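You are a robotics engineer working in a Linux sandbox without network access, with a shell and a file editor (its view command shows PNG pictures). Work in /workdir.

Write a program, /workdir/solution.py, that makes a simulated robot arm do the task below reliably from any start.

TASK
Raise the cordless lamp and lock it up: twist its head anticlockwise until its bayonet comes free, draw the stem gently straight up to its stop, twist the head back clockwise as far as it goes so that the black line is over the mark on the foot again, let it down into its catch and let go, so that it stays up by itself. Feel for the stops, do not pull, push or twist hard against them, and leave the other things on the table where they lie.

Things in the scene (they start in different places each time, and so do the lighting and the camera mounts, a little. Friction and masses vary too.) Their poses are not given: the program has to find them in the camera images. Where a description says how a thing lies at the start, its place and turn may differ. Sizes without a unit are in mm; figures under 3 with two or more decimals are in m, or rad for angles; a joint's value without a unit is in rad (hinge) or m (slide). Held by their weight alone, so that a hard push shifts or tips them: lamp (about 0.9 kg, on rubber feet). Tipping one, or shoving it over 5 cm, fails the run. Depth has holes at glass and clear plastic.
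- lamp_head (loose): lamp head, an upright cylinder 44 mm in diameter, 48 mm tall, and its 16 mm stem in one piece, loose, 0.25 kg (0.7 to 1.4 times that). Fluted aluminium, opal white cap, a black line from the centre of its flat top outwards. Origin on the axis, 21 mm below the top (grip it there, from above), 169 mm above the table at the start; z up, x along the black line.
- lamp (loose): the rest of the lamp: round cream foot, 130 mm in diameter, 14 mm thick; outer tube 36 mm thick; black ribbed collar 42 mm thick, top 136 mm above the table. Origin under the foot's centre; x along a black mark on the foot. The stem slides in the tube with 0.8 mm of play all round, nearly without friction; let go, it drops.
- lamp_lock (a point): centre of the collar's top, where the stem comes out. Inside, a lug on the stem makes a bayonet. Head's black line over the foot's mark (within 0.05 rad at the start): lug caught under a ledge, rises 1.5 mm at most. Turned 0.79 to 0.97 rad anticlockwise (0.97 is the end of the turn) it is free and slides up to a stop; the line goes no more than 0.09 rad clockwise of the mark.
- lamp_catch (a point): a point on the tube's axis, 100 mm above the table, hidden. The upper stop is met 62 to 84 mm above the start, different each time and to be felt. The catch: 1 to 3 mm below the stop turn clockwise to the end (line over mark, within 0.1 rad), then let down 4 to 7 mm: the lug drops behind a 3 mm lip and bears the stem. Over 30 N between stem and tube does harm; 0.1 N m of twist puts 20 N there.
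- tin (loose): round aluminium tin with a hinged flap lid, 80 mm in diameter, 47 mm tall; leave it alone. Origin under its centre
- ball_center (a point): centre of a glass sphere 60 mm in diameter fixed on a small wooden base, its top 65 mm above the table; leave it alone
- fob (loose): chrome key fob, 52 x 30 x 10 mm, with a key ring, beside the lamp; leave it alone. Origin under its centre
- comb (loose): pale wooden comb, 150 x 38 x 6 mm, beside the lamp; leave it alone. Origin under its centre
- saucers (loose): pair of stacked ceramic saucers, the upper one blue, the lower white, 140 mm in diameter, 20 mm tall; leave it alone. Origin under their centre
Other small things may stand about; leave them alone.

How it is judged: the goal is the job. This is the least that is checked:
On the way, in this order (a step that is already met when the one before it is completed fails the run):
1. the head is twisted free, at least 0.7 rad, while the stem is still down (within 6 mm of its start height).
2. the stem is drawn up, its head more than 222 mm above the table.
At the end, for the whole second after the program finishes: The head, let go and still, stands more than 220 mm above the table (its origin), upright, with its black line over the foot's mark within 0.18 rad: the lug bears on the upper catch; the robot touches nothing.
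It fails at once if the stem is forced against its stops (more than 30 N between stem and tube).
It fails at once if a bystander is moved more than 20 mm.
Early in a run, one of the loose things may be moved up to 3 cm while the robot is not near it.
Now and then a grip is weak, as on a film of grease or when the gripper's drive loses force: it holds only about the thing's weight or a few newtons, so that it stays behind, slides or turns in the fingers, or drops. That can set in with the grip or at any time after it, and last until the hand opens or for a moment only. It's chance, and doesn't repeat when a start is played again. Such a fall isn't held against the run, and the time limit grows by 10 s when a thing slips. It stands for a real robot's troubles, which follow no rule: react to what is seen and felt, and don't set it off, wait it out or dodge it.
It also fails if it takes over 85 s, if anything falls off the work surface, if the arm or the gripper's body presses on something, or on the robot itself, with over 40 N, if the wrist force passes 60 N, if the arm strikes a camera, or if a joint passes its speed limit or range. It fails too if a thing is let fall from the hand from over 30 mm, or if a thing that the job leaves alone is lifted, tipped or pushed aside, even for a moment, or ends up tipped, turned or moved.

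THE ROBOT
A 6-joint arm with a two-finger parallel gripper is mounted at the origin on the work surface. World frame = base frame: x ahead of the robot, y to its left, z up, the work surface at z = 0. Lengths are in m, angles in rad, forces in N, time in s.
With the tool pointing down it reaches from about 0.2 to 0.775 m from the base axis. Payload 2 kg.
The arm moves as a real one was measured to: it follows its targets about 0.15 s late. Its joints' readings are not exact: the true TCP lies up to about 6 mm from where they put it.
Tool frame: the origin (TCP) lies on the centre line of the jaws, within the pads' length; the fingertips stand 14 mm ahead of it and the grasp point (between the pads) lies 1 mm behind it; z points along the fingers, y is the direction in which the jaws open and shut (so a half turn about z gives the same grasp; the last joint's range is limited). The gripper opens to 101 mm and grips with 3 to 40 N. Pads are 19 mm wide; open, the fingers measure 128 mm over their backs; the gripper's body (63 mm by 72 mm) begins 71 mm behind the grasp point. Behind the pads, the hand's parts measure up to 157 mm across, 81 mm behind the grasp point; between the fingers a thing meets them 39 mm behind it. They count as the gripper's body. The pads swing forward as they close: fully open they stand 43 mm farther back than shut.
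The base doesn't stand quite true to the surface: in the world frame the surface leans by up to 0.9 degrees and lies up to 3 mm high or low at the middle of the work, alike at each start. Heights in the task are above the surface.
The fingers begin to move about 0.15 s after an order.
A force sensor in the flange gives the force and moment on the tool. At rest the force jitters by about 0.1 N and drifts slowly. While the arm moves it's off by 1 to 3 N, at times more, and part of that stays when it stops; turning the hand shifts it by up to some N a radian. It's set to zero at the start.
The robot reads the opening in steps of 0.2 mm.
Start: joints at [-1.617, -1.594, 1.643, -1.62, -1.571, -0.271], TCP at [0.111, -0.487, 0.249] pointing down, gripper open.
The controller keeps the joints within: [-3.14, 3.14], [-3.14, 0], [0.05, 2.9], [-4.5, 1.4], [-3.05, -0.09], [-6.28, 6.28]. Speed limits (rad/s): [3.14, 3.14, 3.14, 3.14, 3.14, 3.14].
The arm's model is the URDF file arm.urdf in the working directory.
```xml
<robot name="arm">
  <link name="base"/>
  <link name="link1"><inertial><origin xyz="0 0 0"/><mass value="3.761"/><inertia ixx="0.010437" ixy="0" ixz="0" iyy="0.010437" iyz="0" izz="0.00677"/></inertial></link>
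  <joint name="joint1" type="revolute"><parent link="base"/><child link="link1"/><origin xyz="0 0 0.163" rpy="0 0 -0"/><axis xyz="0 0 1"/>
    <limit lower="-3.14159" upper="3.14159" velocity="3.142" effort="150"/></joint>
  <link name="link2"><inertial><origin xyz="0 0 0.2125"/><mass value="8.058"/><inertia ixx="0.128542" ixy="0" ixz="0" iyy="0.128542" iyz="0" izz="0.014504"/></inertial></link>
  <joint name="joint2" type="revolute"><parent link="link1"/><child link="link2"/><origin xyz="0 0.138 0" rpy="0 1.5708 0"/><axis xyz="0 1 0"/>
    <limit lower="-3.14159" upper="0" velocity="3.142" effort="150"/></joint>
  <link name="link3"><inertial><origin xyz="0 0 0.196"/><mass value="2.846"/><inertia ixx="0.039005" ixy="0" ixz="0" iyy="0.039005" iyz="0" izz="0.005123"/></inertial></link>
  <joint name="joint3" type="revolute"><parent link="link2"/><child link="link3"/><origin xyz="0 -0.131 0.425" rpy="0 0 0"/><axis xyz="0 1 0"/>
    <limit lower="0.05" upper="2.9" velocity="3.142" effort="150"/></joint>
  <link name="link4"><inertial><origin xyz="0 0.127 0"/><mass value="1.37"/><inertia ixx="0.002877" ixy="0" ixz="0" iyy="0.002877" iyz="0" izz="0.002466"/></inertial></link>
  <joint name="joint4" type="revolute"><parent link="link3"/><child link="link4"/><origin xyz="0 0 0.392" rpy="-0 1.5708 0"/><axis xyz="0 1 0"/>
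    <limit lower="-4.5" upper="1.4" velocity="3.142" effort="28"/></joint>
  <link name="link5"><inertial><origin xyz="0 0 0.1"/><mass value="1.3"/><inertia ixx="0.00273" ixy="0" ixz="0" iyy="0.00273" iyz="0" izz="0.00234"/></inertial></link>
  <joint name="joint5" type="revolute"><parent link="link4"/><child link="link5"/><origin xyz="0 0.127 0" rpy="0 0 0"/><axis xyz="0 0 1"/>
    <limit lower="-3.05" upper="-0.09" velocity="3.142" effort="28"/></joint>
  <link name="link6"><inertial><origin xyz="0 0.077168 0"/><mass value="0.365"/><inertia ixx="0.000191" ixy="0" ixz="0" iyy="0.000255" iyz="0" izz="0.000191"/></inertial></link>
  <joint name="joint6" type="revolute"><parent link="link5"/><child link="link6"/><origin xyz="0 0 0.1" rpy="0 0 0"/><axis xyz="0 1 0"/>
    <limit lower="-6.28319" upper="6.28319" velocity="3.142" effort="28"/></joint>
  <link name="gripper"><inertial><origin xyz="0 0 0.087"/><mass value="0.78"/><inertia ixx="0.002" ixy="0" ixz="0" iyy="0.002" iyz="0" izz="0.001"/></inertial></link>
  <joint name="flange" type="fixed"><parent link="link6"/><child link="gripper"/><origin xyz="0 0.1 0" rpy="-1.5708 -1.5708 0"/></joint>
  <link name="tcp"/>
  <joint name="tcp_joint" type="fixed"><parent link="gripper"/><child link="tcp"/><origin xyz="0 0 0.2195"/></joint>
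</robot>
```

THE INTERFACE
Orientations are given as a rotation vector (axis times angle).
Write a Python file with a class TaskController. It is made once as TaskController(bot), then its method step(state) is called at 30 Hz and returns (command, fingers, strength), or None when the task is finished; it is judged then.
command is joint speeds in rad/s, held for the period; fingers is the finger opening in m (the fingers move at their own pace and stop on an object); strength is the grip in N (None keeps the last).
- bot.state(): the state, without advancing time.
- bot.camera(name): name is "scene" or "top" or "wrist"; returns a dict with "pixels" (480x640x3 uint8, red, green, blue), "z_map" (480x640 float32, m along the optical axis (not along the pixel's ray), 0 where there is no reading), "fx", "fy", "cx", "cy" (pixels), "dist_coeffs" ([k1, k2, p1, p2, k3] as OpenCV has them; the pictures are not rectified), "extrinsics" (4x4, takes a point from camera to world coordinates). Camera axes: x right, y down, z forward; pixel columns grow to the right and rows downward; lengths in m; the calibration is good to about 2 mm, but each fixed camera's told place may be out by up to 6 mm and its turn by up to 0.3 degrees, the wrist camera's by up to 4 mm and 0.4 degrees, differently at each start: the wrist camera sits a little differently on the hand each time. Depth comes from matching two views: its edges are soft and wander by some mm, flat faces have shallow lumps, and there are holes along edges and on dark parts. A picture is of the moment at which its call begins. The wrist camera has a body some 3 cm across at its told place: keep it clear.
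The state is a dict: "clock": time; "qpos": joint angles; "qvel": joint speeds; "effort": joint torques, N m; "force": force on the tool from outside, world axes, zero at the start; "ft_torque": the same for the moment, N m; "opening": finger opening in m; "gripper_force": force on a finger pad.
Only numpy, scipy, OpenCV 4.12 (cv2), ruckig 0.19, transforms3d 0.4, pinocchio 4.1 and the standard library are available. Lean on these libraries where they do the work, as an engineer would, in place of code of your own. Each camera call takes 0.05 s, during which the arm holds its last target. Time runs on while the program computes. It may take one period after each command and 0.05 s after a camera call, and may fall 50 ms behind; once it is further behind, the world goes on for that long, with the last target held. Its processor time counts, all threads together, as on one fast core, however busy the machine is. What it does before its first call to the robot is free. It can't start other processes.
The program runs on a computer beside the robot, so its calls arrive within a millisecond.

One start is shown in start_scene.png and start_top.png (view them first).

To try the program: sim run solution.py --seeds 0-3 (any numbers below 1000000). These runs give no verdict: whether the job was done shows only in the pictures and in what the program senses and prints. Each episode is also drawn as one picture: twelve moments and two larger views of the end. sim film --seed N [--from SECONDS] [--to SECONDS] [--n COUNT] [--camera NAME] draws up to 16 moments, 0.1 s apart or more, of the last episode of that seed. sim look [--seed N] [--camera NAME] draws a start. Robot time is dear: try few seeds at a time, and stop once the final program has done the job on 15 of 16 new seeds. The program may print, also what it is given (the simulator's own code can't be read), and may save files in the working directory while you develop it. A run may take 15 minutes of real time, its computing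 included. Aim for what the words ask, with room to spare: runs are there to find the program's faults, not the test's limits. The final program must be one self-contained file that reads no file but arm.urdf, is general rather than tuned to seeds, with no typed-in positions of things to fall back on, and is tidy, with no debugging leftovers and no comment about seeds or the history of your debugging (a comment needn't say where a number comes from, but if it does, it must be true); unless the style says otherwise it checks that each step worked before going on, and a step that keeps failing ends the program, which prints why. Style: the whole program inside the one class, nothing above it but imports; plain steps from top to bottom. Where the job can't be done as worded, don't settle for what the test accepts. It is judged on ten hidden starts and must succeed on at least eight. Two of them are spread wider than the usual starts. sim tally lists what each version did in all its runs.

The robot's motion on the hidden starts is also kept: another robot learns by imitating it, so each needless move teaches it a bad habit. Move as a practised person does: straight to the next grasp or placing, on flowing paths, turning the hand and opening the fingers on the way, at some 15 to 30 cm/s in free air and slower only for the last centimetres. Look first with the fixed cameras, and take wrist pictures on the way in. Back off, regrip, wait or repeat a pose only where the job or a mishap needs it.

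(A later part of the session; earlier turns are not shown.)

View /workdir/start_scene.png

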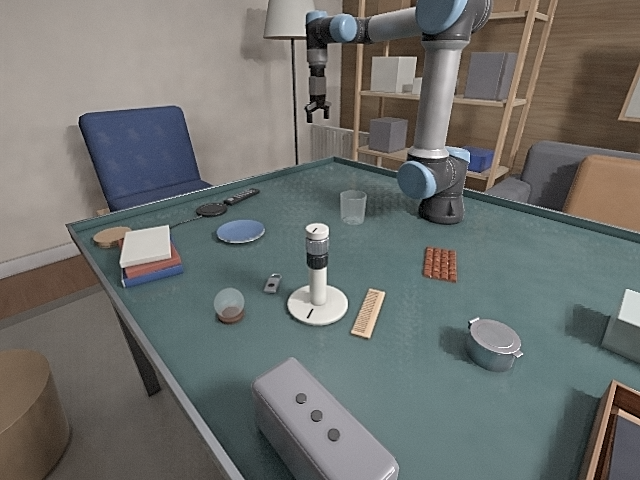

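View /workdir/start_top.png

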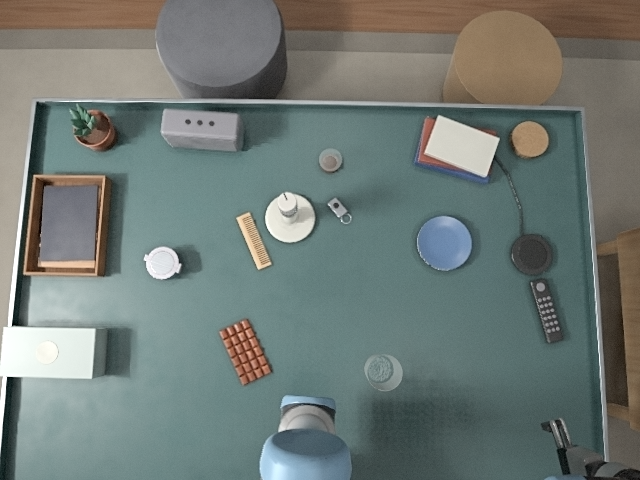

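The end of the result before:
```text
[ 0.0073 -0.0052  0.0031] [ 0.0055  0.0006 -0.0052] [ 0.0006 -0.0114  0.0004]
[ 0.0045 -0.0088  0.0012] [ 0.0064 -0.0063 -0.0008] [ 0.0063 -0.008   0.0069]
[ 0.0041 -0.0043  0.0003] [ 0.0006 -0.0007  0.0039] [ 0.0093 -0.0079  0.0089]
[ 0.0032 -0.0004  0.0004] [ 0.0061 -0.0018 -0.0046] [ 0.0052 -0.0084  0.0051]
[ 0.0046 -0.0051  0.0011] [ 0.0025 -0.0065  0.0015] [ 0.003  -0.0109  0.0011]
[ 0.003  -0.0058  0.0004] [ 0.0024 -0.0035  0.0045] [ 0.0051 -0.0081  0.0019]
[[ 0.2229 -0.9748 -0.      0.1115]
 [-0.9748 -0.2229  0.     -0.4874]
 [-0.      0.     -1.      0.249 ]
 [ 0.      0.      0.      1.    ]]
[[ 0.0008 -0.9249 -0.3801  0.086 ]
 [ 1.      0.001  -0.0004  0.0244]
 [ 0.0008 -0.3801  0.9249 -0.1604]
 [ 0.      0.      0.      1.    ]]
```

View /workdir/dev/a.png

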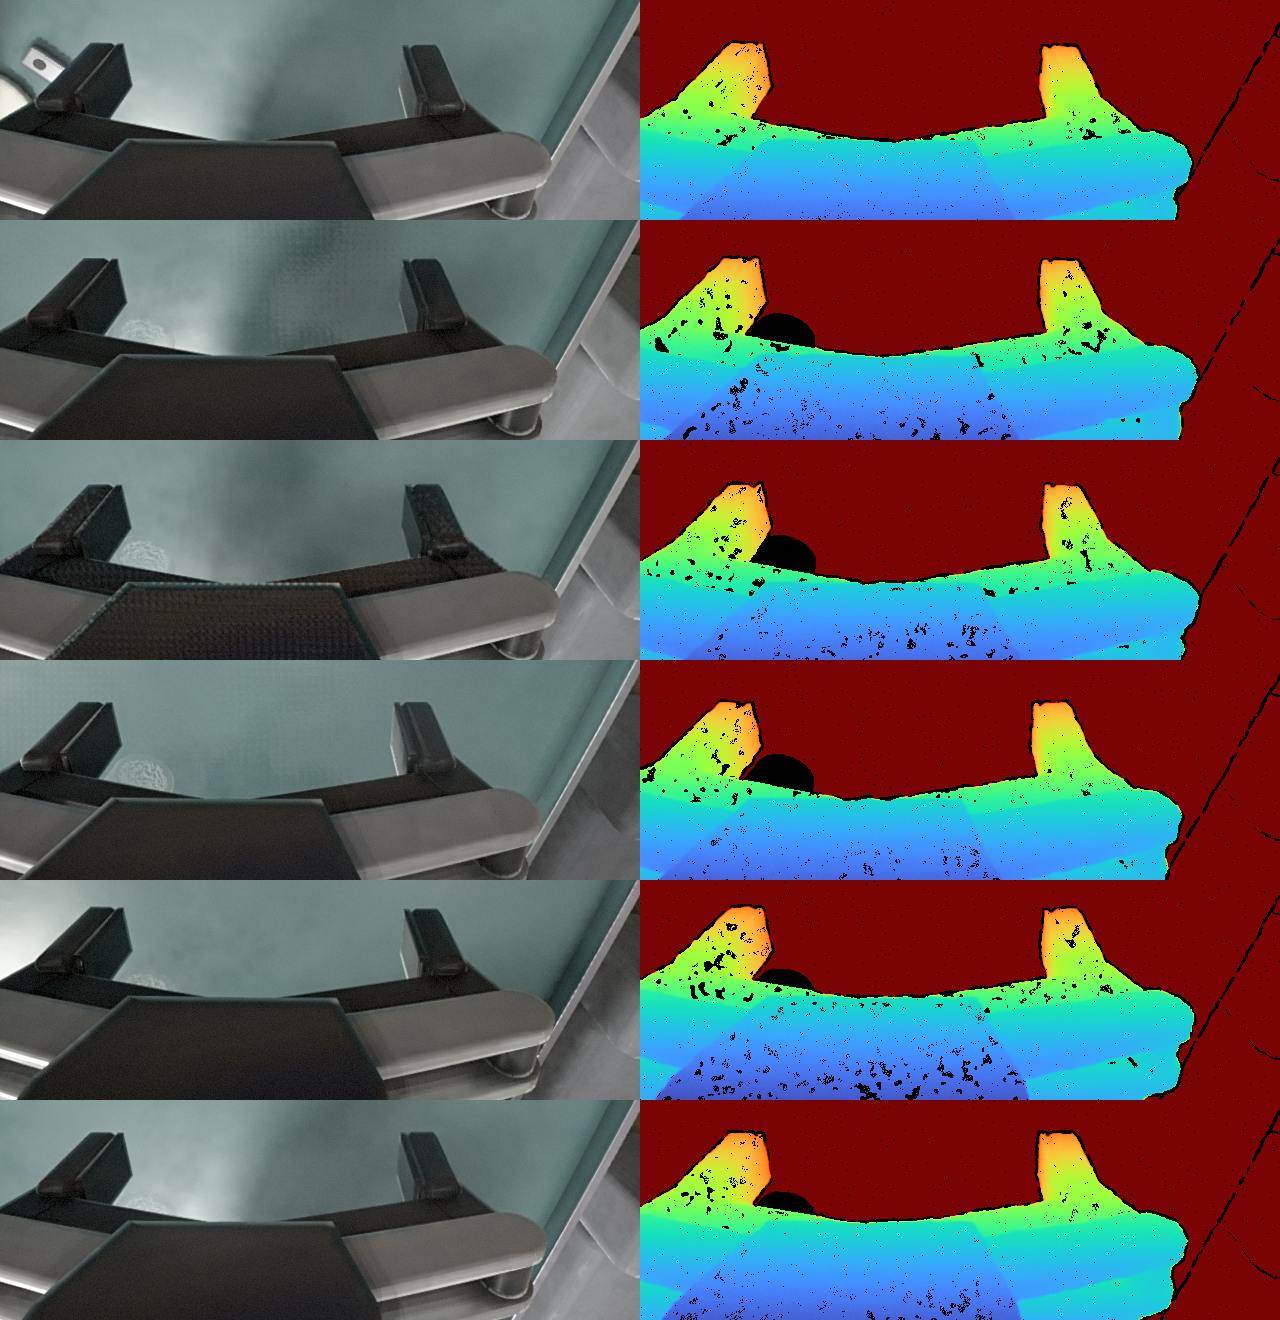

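```bash
cd /workdir; cat > dev/v3.py <<'E'
exec(open('dev/v2.py').read().split('rows=[]\nfor')[0])
ims=[]
for f in fs:
    d=pickle.load(open(f,'rb'))
    pin.framesForwardKinematics(m,D,d['state']['qpos']);T=D.oMf[m.getFrameId('tcp')].homogeneous
    c=dict(d['wrist']);c['extrinsics']=np.linalg.inv(T)@c['extrinsics'];P=cloud(c)*1000
    ok=(c['z_map']>0)&(P[...,2]<30);Q=P[ok]
    im=np.full((480,1800,3),255,np.uint8)
    def plot(a,b,ox,col):
        u=np.clip((a*5+ox).astype(int),0,1799);v=np.clip((b*5).astype(int),0,479);im[v,u]=col
    col=cv2.applyColorMap(np.clip((Q[:,2]+100)/100*255,0,255).astype(np.uint8)[:,None],cv2.COLORMAP_TURBO)[:,0]
    plot(Q[:,1],50-Q[:,0],450,col);plot(Q[:,1],-Q[:,2],1350,cv2.applyColorMap(np.clip((Q[:,0]+15)/50*255,0,255).astype(np.uint8)[:,None],cv2.COLORMAP_TURBO)[:,0])
    im[250]=0;im[:,450]=0;im[:,1350]=0;im[::50,::5]=0;im[::5,::50]=0
    ims.append(im)
    o=[]
    for s in(-1,1):
        F=Q[(Q[:,1]*s>40)&(Q[:,1]*s<75)&(Q[:,2]>-50)]
        o+=[np.median(F[(F[:,0]>-8)&(F[:,0]<3),1]),np.median(F[(F[:,1]*s>55)&(F[:,1]*s<61)&(F[:,2]<-35),0]),np.percentile(F[:,2],97)]
    B=Q[(abs(Q[:,1])<15)&(Q[:,2]<-88)]
    print(np.round(o,2),np.round((o[0]+o[3])/2,2),np.median(B[:,0]).round(2))
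cv2.imwrite('dev/a.png',np.vstack([ims[0],ims[3],ims[4]]))
E
python3 dev/v3.py
```

View /workdir/dev/a.png

```text
[-49.58   7.94 -24.35  51.47   7.61 -13.25] 0.95 11.39
[-49.93  11.08 -27.07  51.16  11.06 -20.48] 0.61 14.97
[-48.39   8.7  -28.18  52.12   8.91  -9.32] 1.86 12.65
[-52.83   8.8  -28.54  48.31   9.29 -16.35] -2.26 12.95
[-48.93  13.45 -23.33  51.96  13.28 -18.76] 1.51 17.19
[-50.    10.92 -24.33  50.93  11.22 -19.63] 0.47 14.91
```

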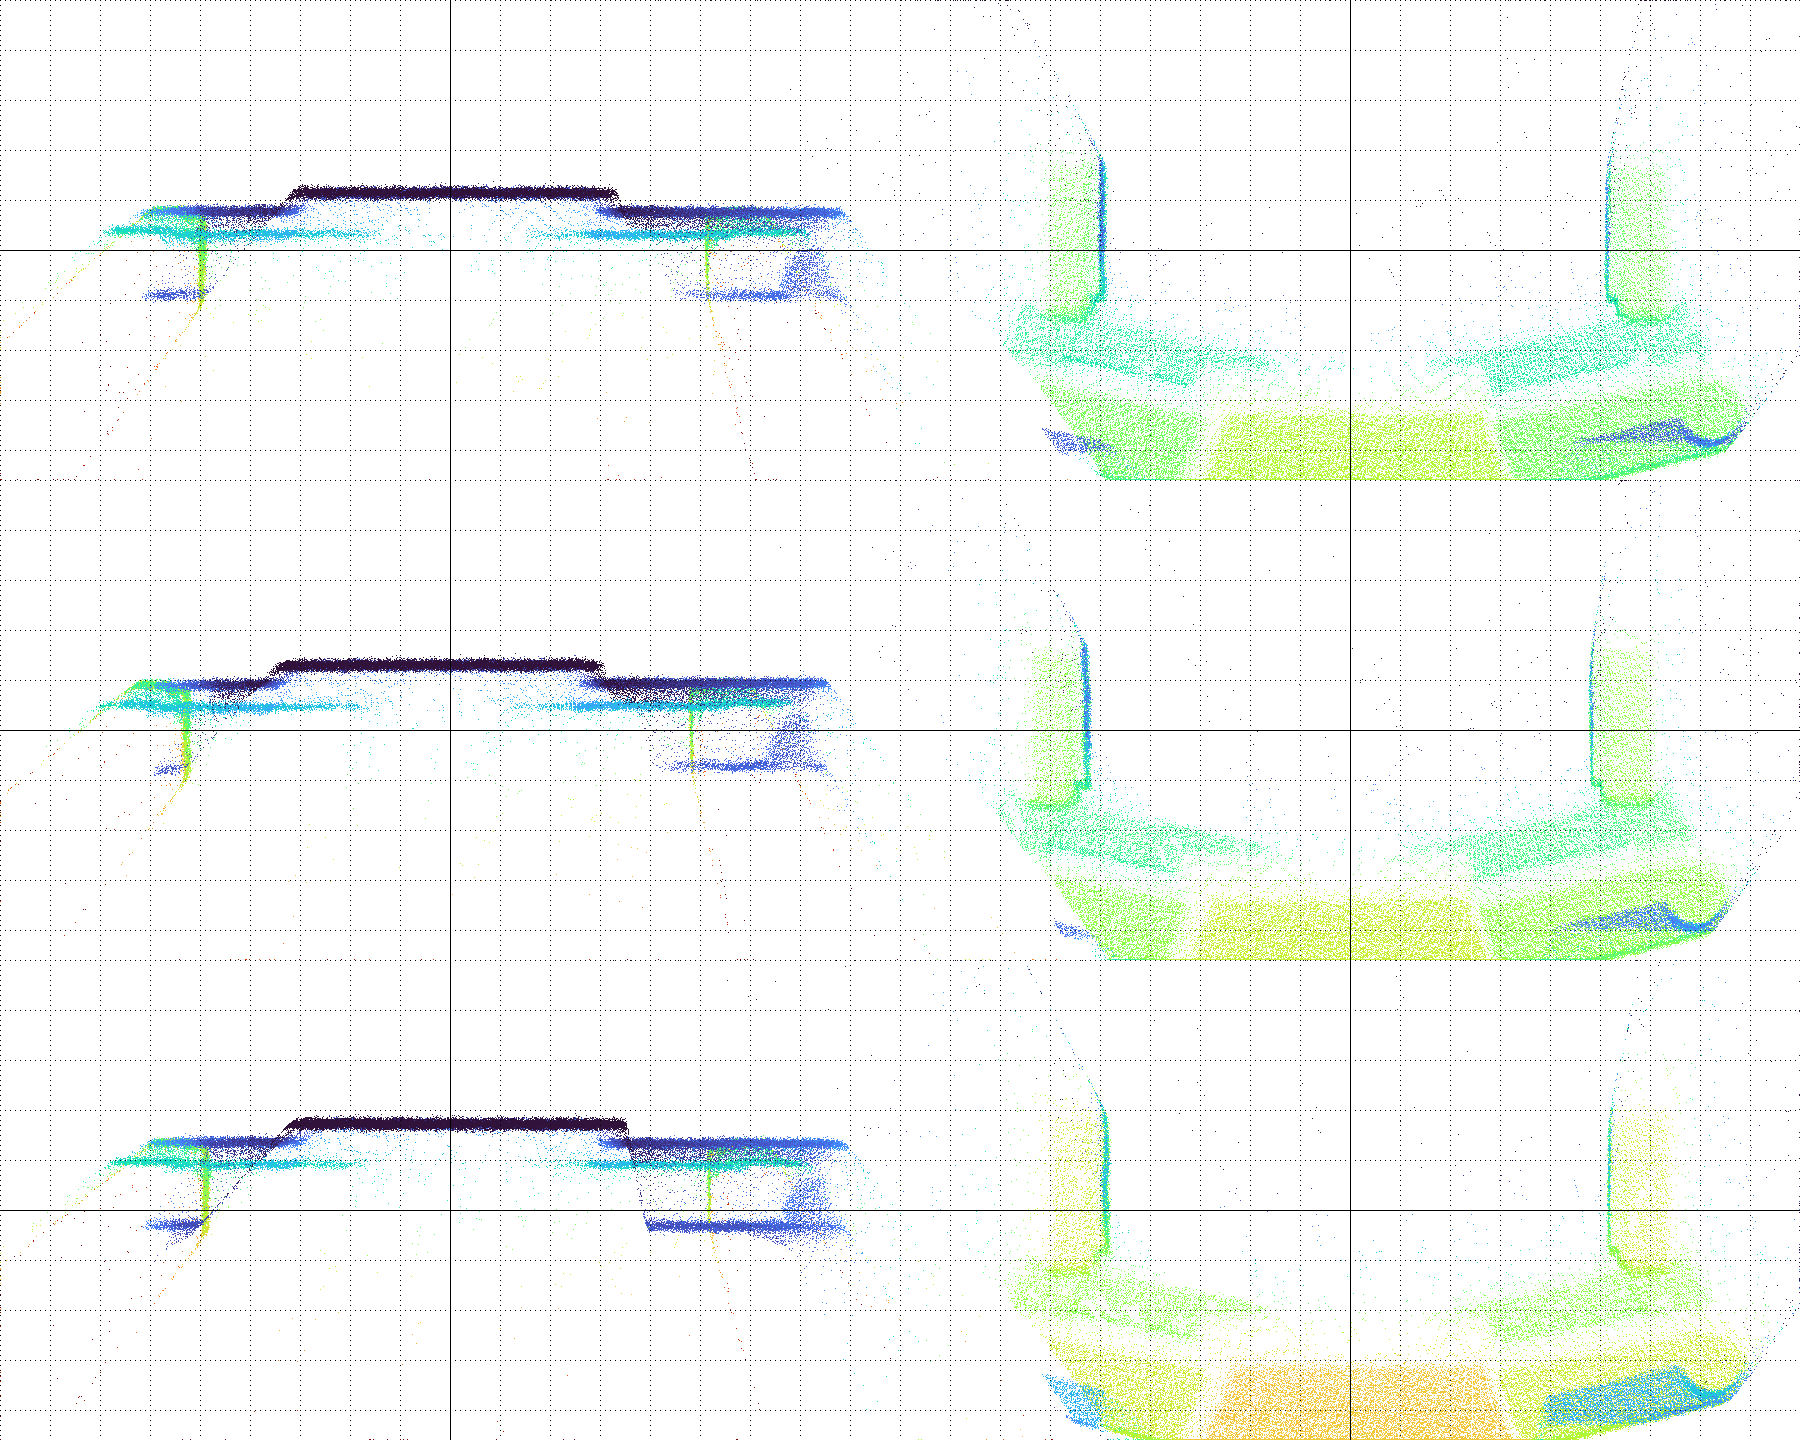

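```bash
cd /workdir; cat > dev/e1.py <<'E'
import numpy as np, pickle, time, cv2, pinocchio as pin
from scipy.spatial.transform import Rotation as Rot
class TaskController:
    def __init__(s,bot):
        s.bot=bot;s.m=pin.buildModelFromUrdf('arm.urdf');s.D=s.m.createData();s.f=s.m.getFrameId('tcp')
        s.g=s.run();s.log=[];s.pics=[];s.op=.101;s.tag=''
    def fk(s,q):
        pin.framesForwardKinematics(s.m,s.D,q);return s.D.oMf[s.f].homogeneous.copy()
    def step(s,st):
        s.st=st
        try: x=next(s.g)
        except StopIteration:
            pickle.dump((s.log,s.pics),open('/workdir/dev/e1_%d.pkl'%(time.time()*1000),'wb'));return None
        q=s.q.copy();R=Rot.from_euler('z',x[3]).as_matrix()@np.diag([1,-1,-1])
        for _ in range(3):
            T=s.fk(q);J=pin.computeFrameJacobian(s.m,s.D,q,s.f,pin.LOCAL_WORLD_ALIGNED)
            q+=np.linalg.solve(J,np.r_[x[:3]-T[:3,3],pin.log3(R@T[:3,:3].T)])
        v=(q-s.q)*30;s.q=q;s.x=x.copy();s.log.append(dict(st,x=x.copy(),qc=q,T=s.fk(st['qpos']),tag=s.tag))
        return v,s.op,10
    def pic(s,n='wrist'):
        st=s.bot.state();c=s.bot.camera(n);c['st']=st;c['T']=s.fk(st['qpos']);c['name']=n;s.pics.append(c);return c
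    def go(s,x,T,pics=(),lin=False):
        a=s.x.copy();n=int(T*30)
        for i in range(1,n+1):
            u=i/n
            if i in [int(p*n) for p in pics]:s.pic()
            yield a+(np.array(x)-a)*(u if lin else u*u*(3-2*u))
    def run(s):
        s.q=s.st['qpos'].copy();T=s.fk(s.q);s.x=np.r_[T[:3,3],np.arctan2(T[1,0],T[0,0])]
        s.pic();c=s.pic('top');s.pic('scene')
        v,u=np.mgrid[:480,:640];z=c['z_map'];P=np.dstack([(u-c['cx'])/c['fx']*z,(v-c['cy'])/c['fy']*z,z])@c['extrinsics'][:3,:3].T+c['extrinsics'][:3,3]
        k=(abs(P[...,2]-.19)<.01)&(P[...,0]>.25)&(abs(P[...,1])<.4);h=np.median(P[k],0);print(h)
        s.op=.07;s.tag='travel'
        yield from s.go([h[0],h[1],.23,0],3.5,(.7,.8,.9))
        for y in(0,1.5,-1.5,0):
            s.tag='turn'
            yield from s.go([h[0],h[1],.23,y],1.5 if y!=s.x[3] else .1);s.tag='rest';yield from s.go(s.x,.6);s.pic()
        s.tag='down';yield from s.go([h[0],h[1],.165,0],1.2,(.4,.7));s.tag='rest';yield from s.go(s.x,.6);s.pic()
        s.op=.06;yield from s.go(s.x,.6);s.pic()
        for tag,d,T in(('up',[0,0,.05,0],1.5),('twist',[0,0,0,.88],1.2),('lift',[0,0,.06,0],1.5),('slow',[0,0,.015,0],2),('back',[0,0,-.002,0],.3),('untwist',[0,0,0,-.8],1.2),('slowtw',[0,0,0,-.15],1.5),('lower',[0,0,-.007,0],1)):
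            s.tag=tag;yield from s.go(s.x+d,T,lin='slow' in tag);s.tag='rest';yield from s.go(s.x,.5)
E
sim run dev/e1.py --seeds 0-1
cat > dev/plot.py <<'E'
import numpy as np,cv2
def plot(t,panels,fn,tags=None,W=1800,H=220):
    ims=[];cols=[(0,0,220),(0,150,0),(220,0,0),(0,0,0),(200,0,200),(0,150,200)]
    for name,Y,*lim in panels:
        Y=np.array(Y,float).reshape(len(t),-1);im=np.full((H,W,3),255,np.uint8)
        lo,hi=lim[0] if lim else (np.nanmin(Y),np.nanmax(Y)+1e-9)
        X=lambda a:(60+(np.array(a)-t[0])/(t[-1]-t[0])*(W-70)).astype(int)
        V=lambda a:np.clip(H-10-(np.array(a)-lo)/(hi-lo)*(H-20),-5,H+5).astype(int)
        for y in np.linspace(lo,hi,5):
            cv2.line(im,(60,int(V(y))),(W,int(V(y))),(220,)*3);cv2.putText(im,'%.3g'%y,(0,int(V(y))+4),0,.4,(0,0,0))
        for x in range(int(t[0])+1,int(t[-1])+1):
            cv2.line(im,(int(X(x)),0),(int(X(x)),H),(235,)*3);cv2.putText(im,str(x),(int(X(x)),H-1),0,.35,(0,0,0))
        if tags:
            for i in range(1,len(t)):
                if tags[i]!=tags[i-1]:
                    cv2.line(im,(int(X(t[i])),0),(int(X(t[i])),H),(160,)*3);cv2.putText(im,tags[i],(int(X(t[i]))+1,25),0,.35,(0,0,0))
        for j in range(Y.shape[1]):cv2.polylines(im,[np.c_[X(t),V(Y[:,j])].astype(np.int32)],False,cols[j],1,cv2.LINE_AA)
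        cv2.putText(im,name,(70,12),0,.5,(0,0,0));ims.append(im)
    cv2.imwrite(fn,np.vstack(ims))
E
cat > dev/p1.py <<'E'
import pickle,glob,sys;sys.path.insert(0,'dev');from plot import *
for i,f in enumerate(sorted(glob.glob('dev/e1_*.pkl'))):
    L,P=pickle.load(open(f,'rb'));g=lambda k:np.array([l[k] for l in L]);t=g('clock')
    plot(t,[('F',g('force')),('M',g('ft_torque')[:,:2]),('Mz',g('ft_torque')[:,2]),('poserr',np.clip(1e3*(g('x')[:,:3]-g('T')[:,:3,3]),-3,3)),('open',g('opening')),('eff6',g('effort')[:,5])],'dev/p%d.png'%i,list(g('tag')))
    W=[p['pixels'][...,::-1] for p in P if p['name']=='wrist'];print(len(W),np.unique(np.diff(t).round(3)))
    cv2.imwrite('dev/w%d.png'%i,np.vstack([np.hstack(W[j:j+3]) for j in(0,3,6,9)]))
E
python3 dev/p1.py
```

View /workdir/dev/p0.png

View /workdir/dev/w0.png

```text
seed 0: ran (29.1 s)
  peaks (forces smoothed over 0.04 s; joint_speed as a share of its limit): {'wrist_N': 1.22, 'joint_speed': 0.94}
  printed:
    [0.45596921 0.01812128 0.18930038]
seed 1: ran (29.1 s)
  peaks (forces smoothed over 0.04 s; joint_speed as a share of its limit): {'wrist_N': 1.44, 'joint_speed': 0.94}
  printed:
    [0.59401796 0.05253418 0.18797645]
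seed 0 drawn, picture: /workdir/pics/film_8_0.png
seed 1 drawn, picture: /workdir/pics/film_8_1.png
2 run
12 [0.033 0.083 0.183]
12 [0.033 0.083 0.183]
```

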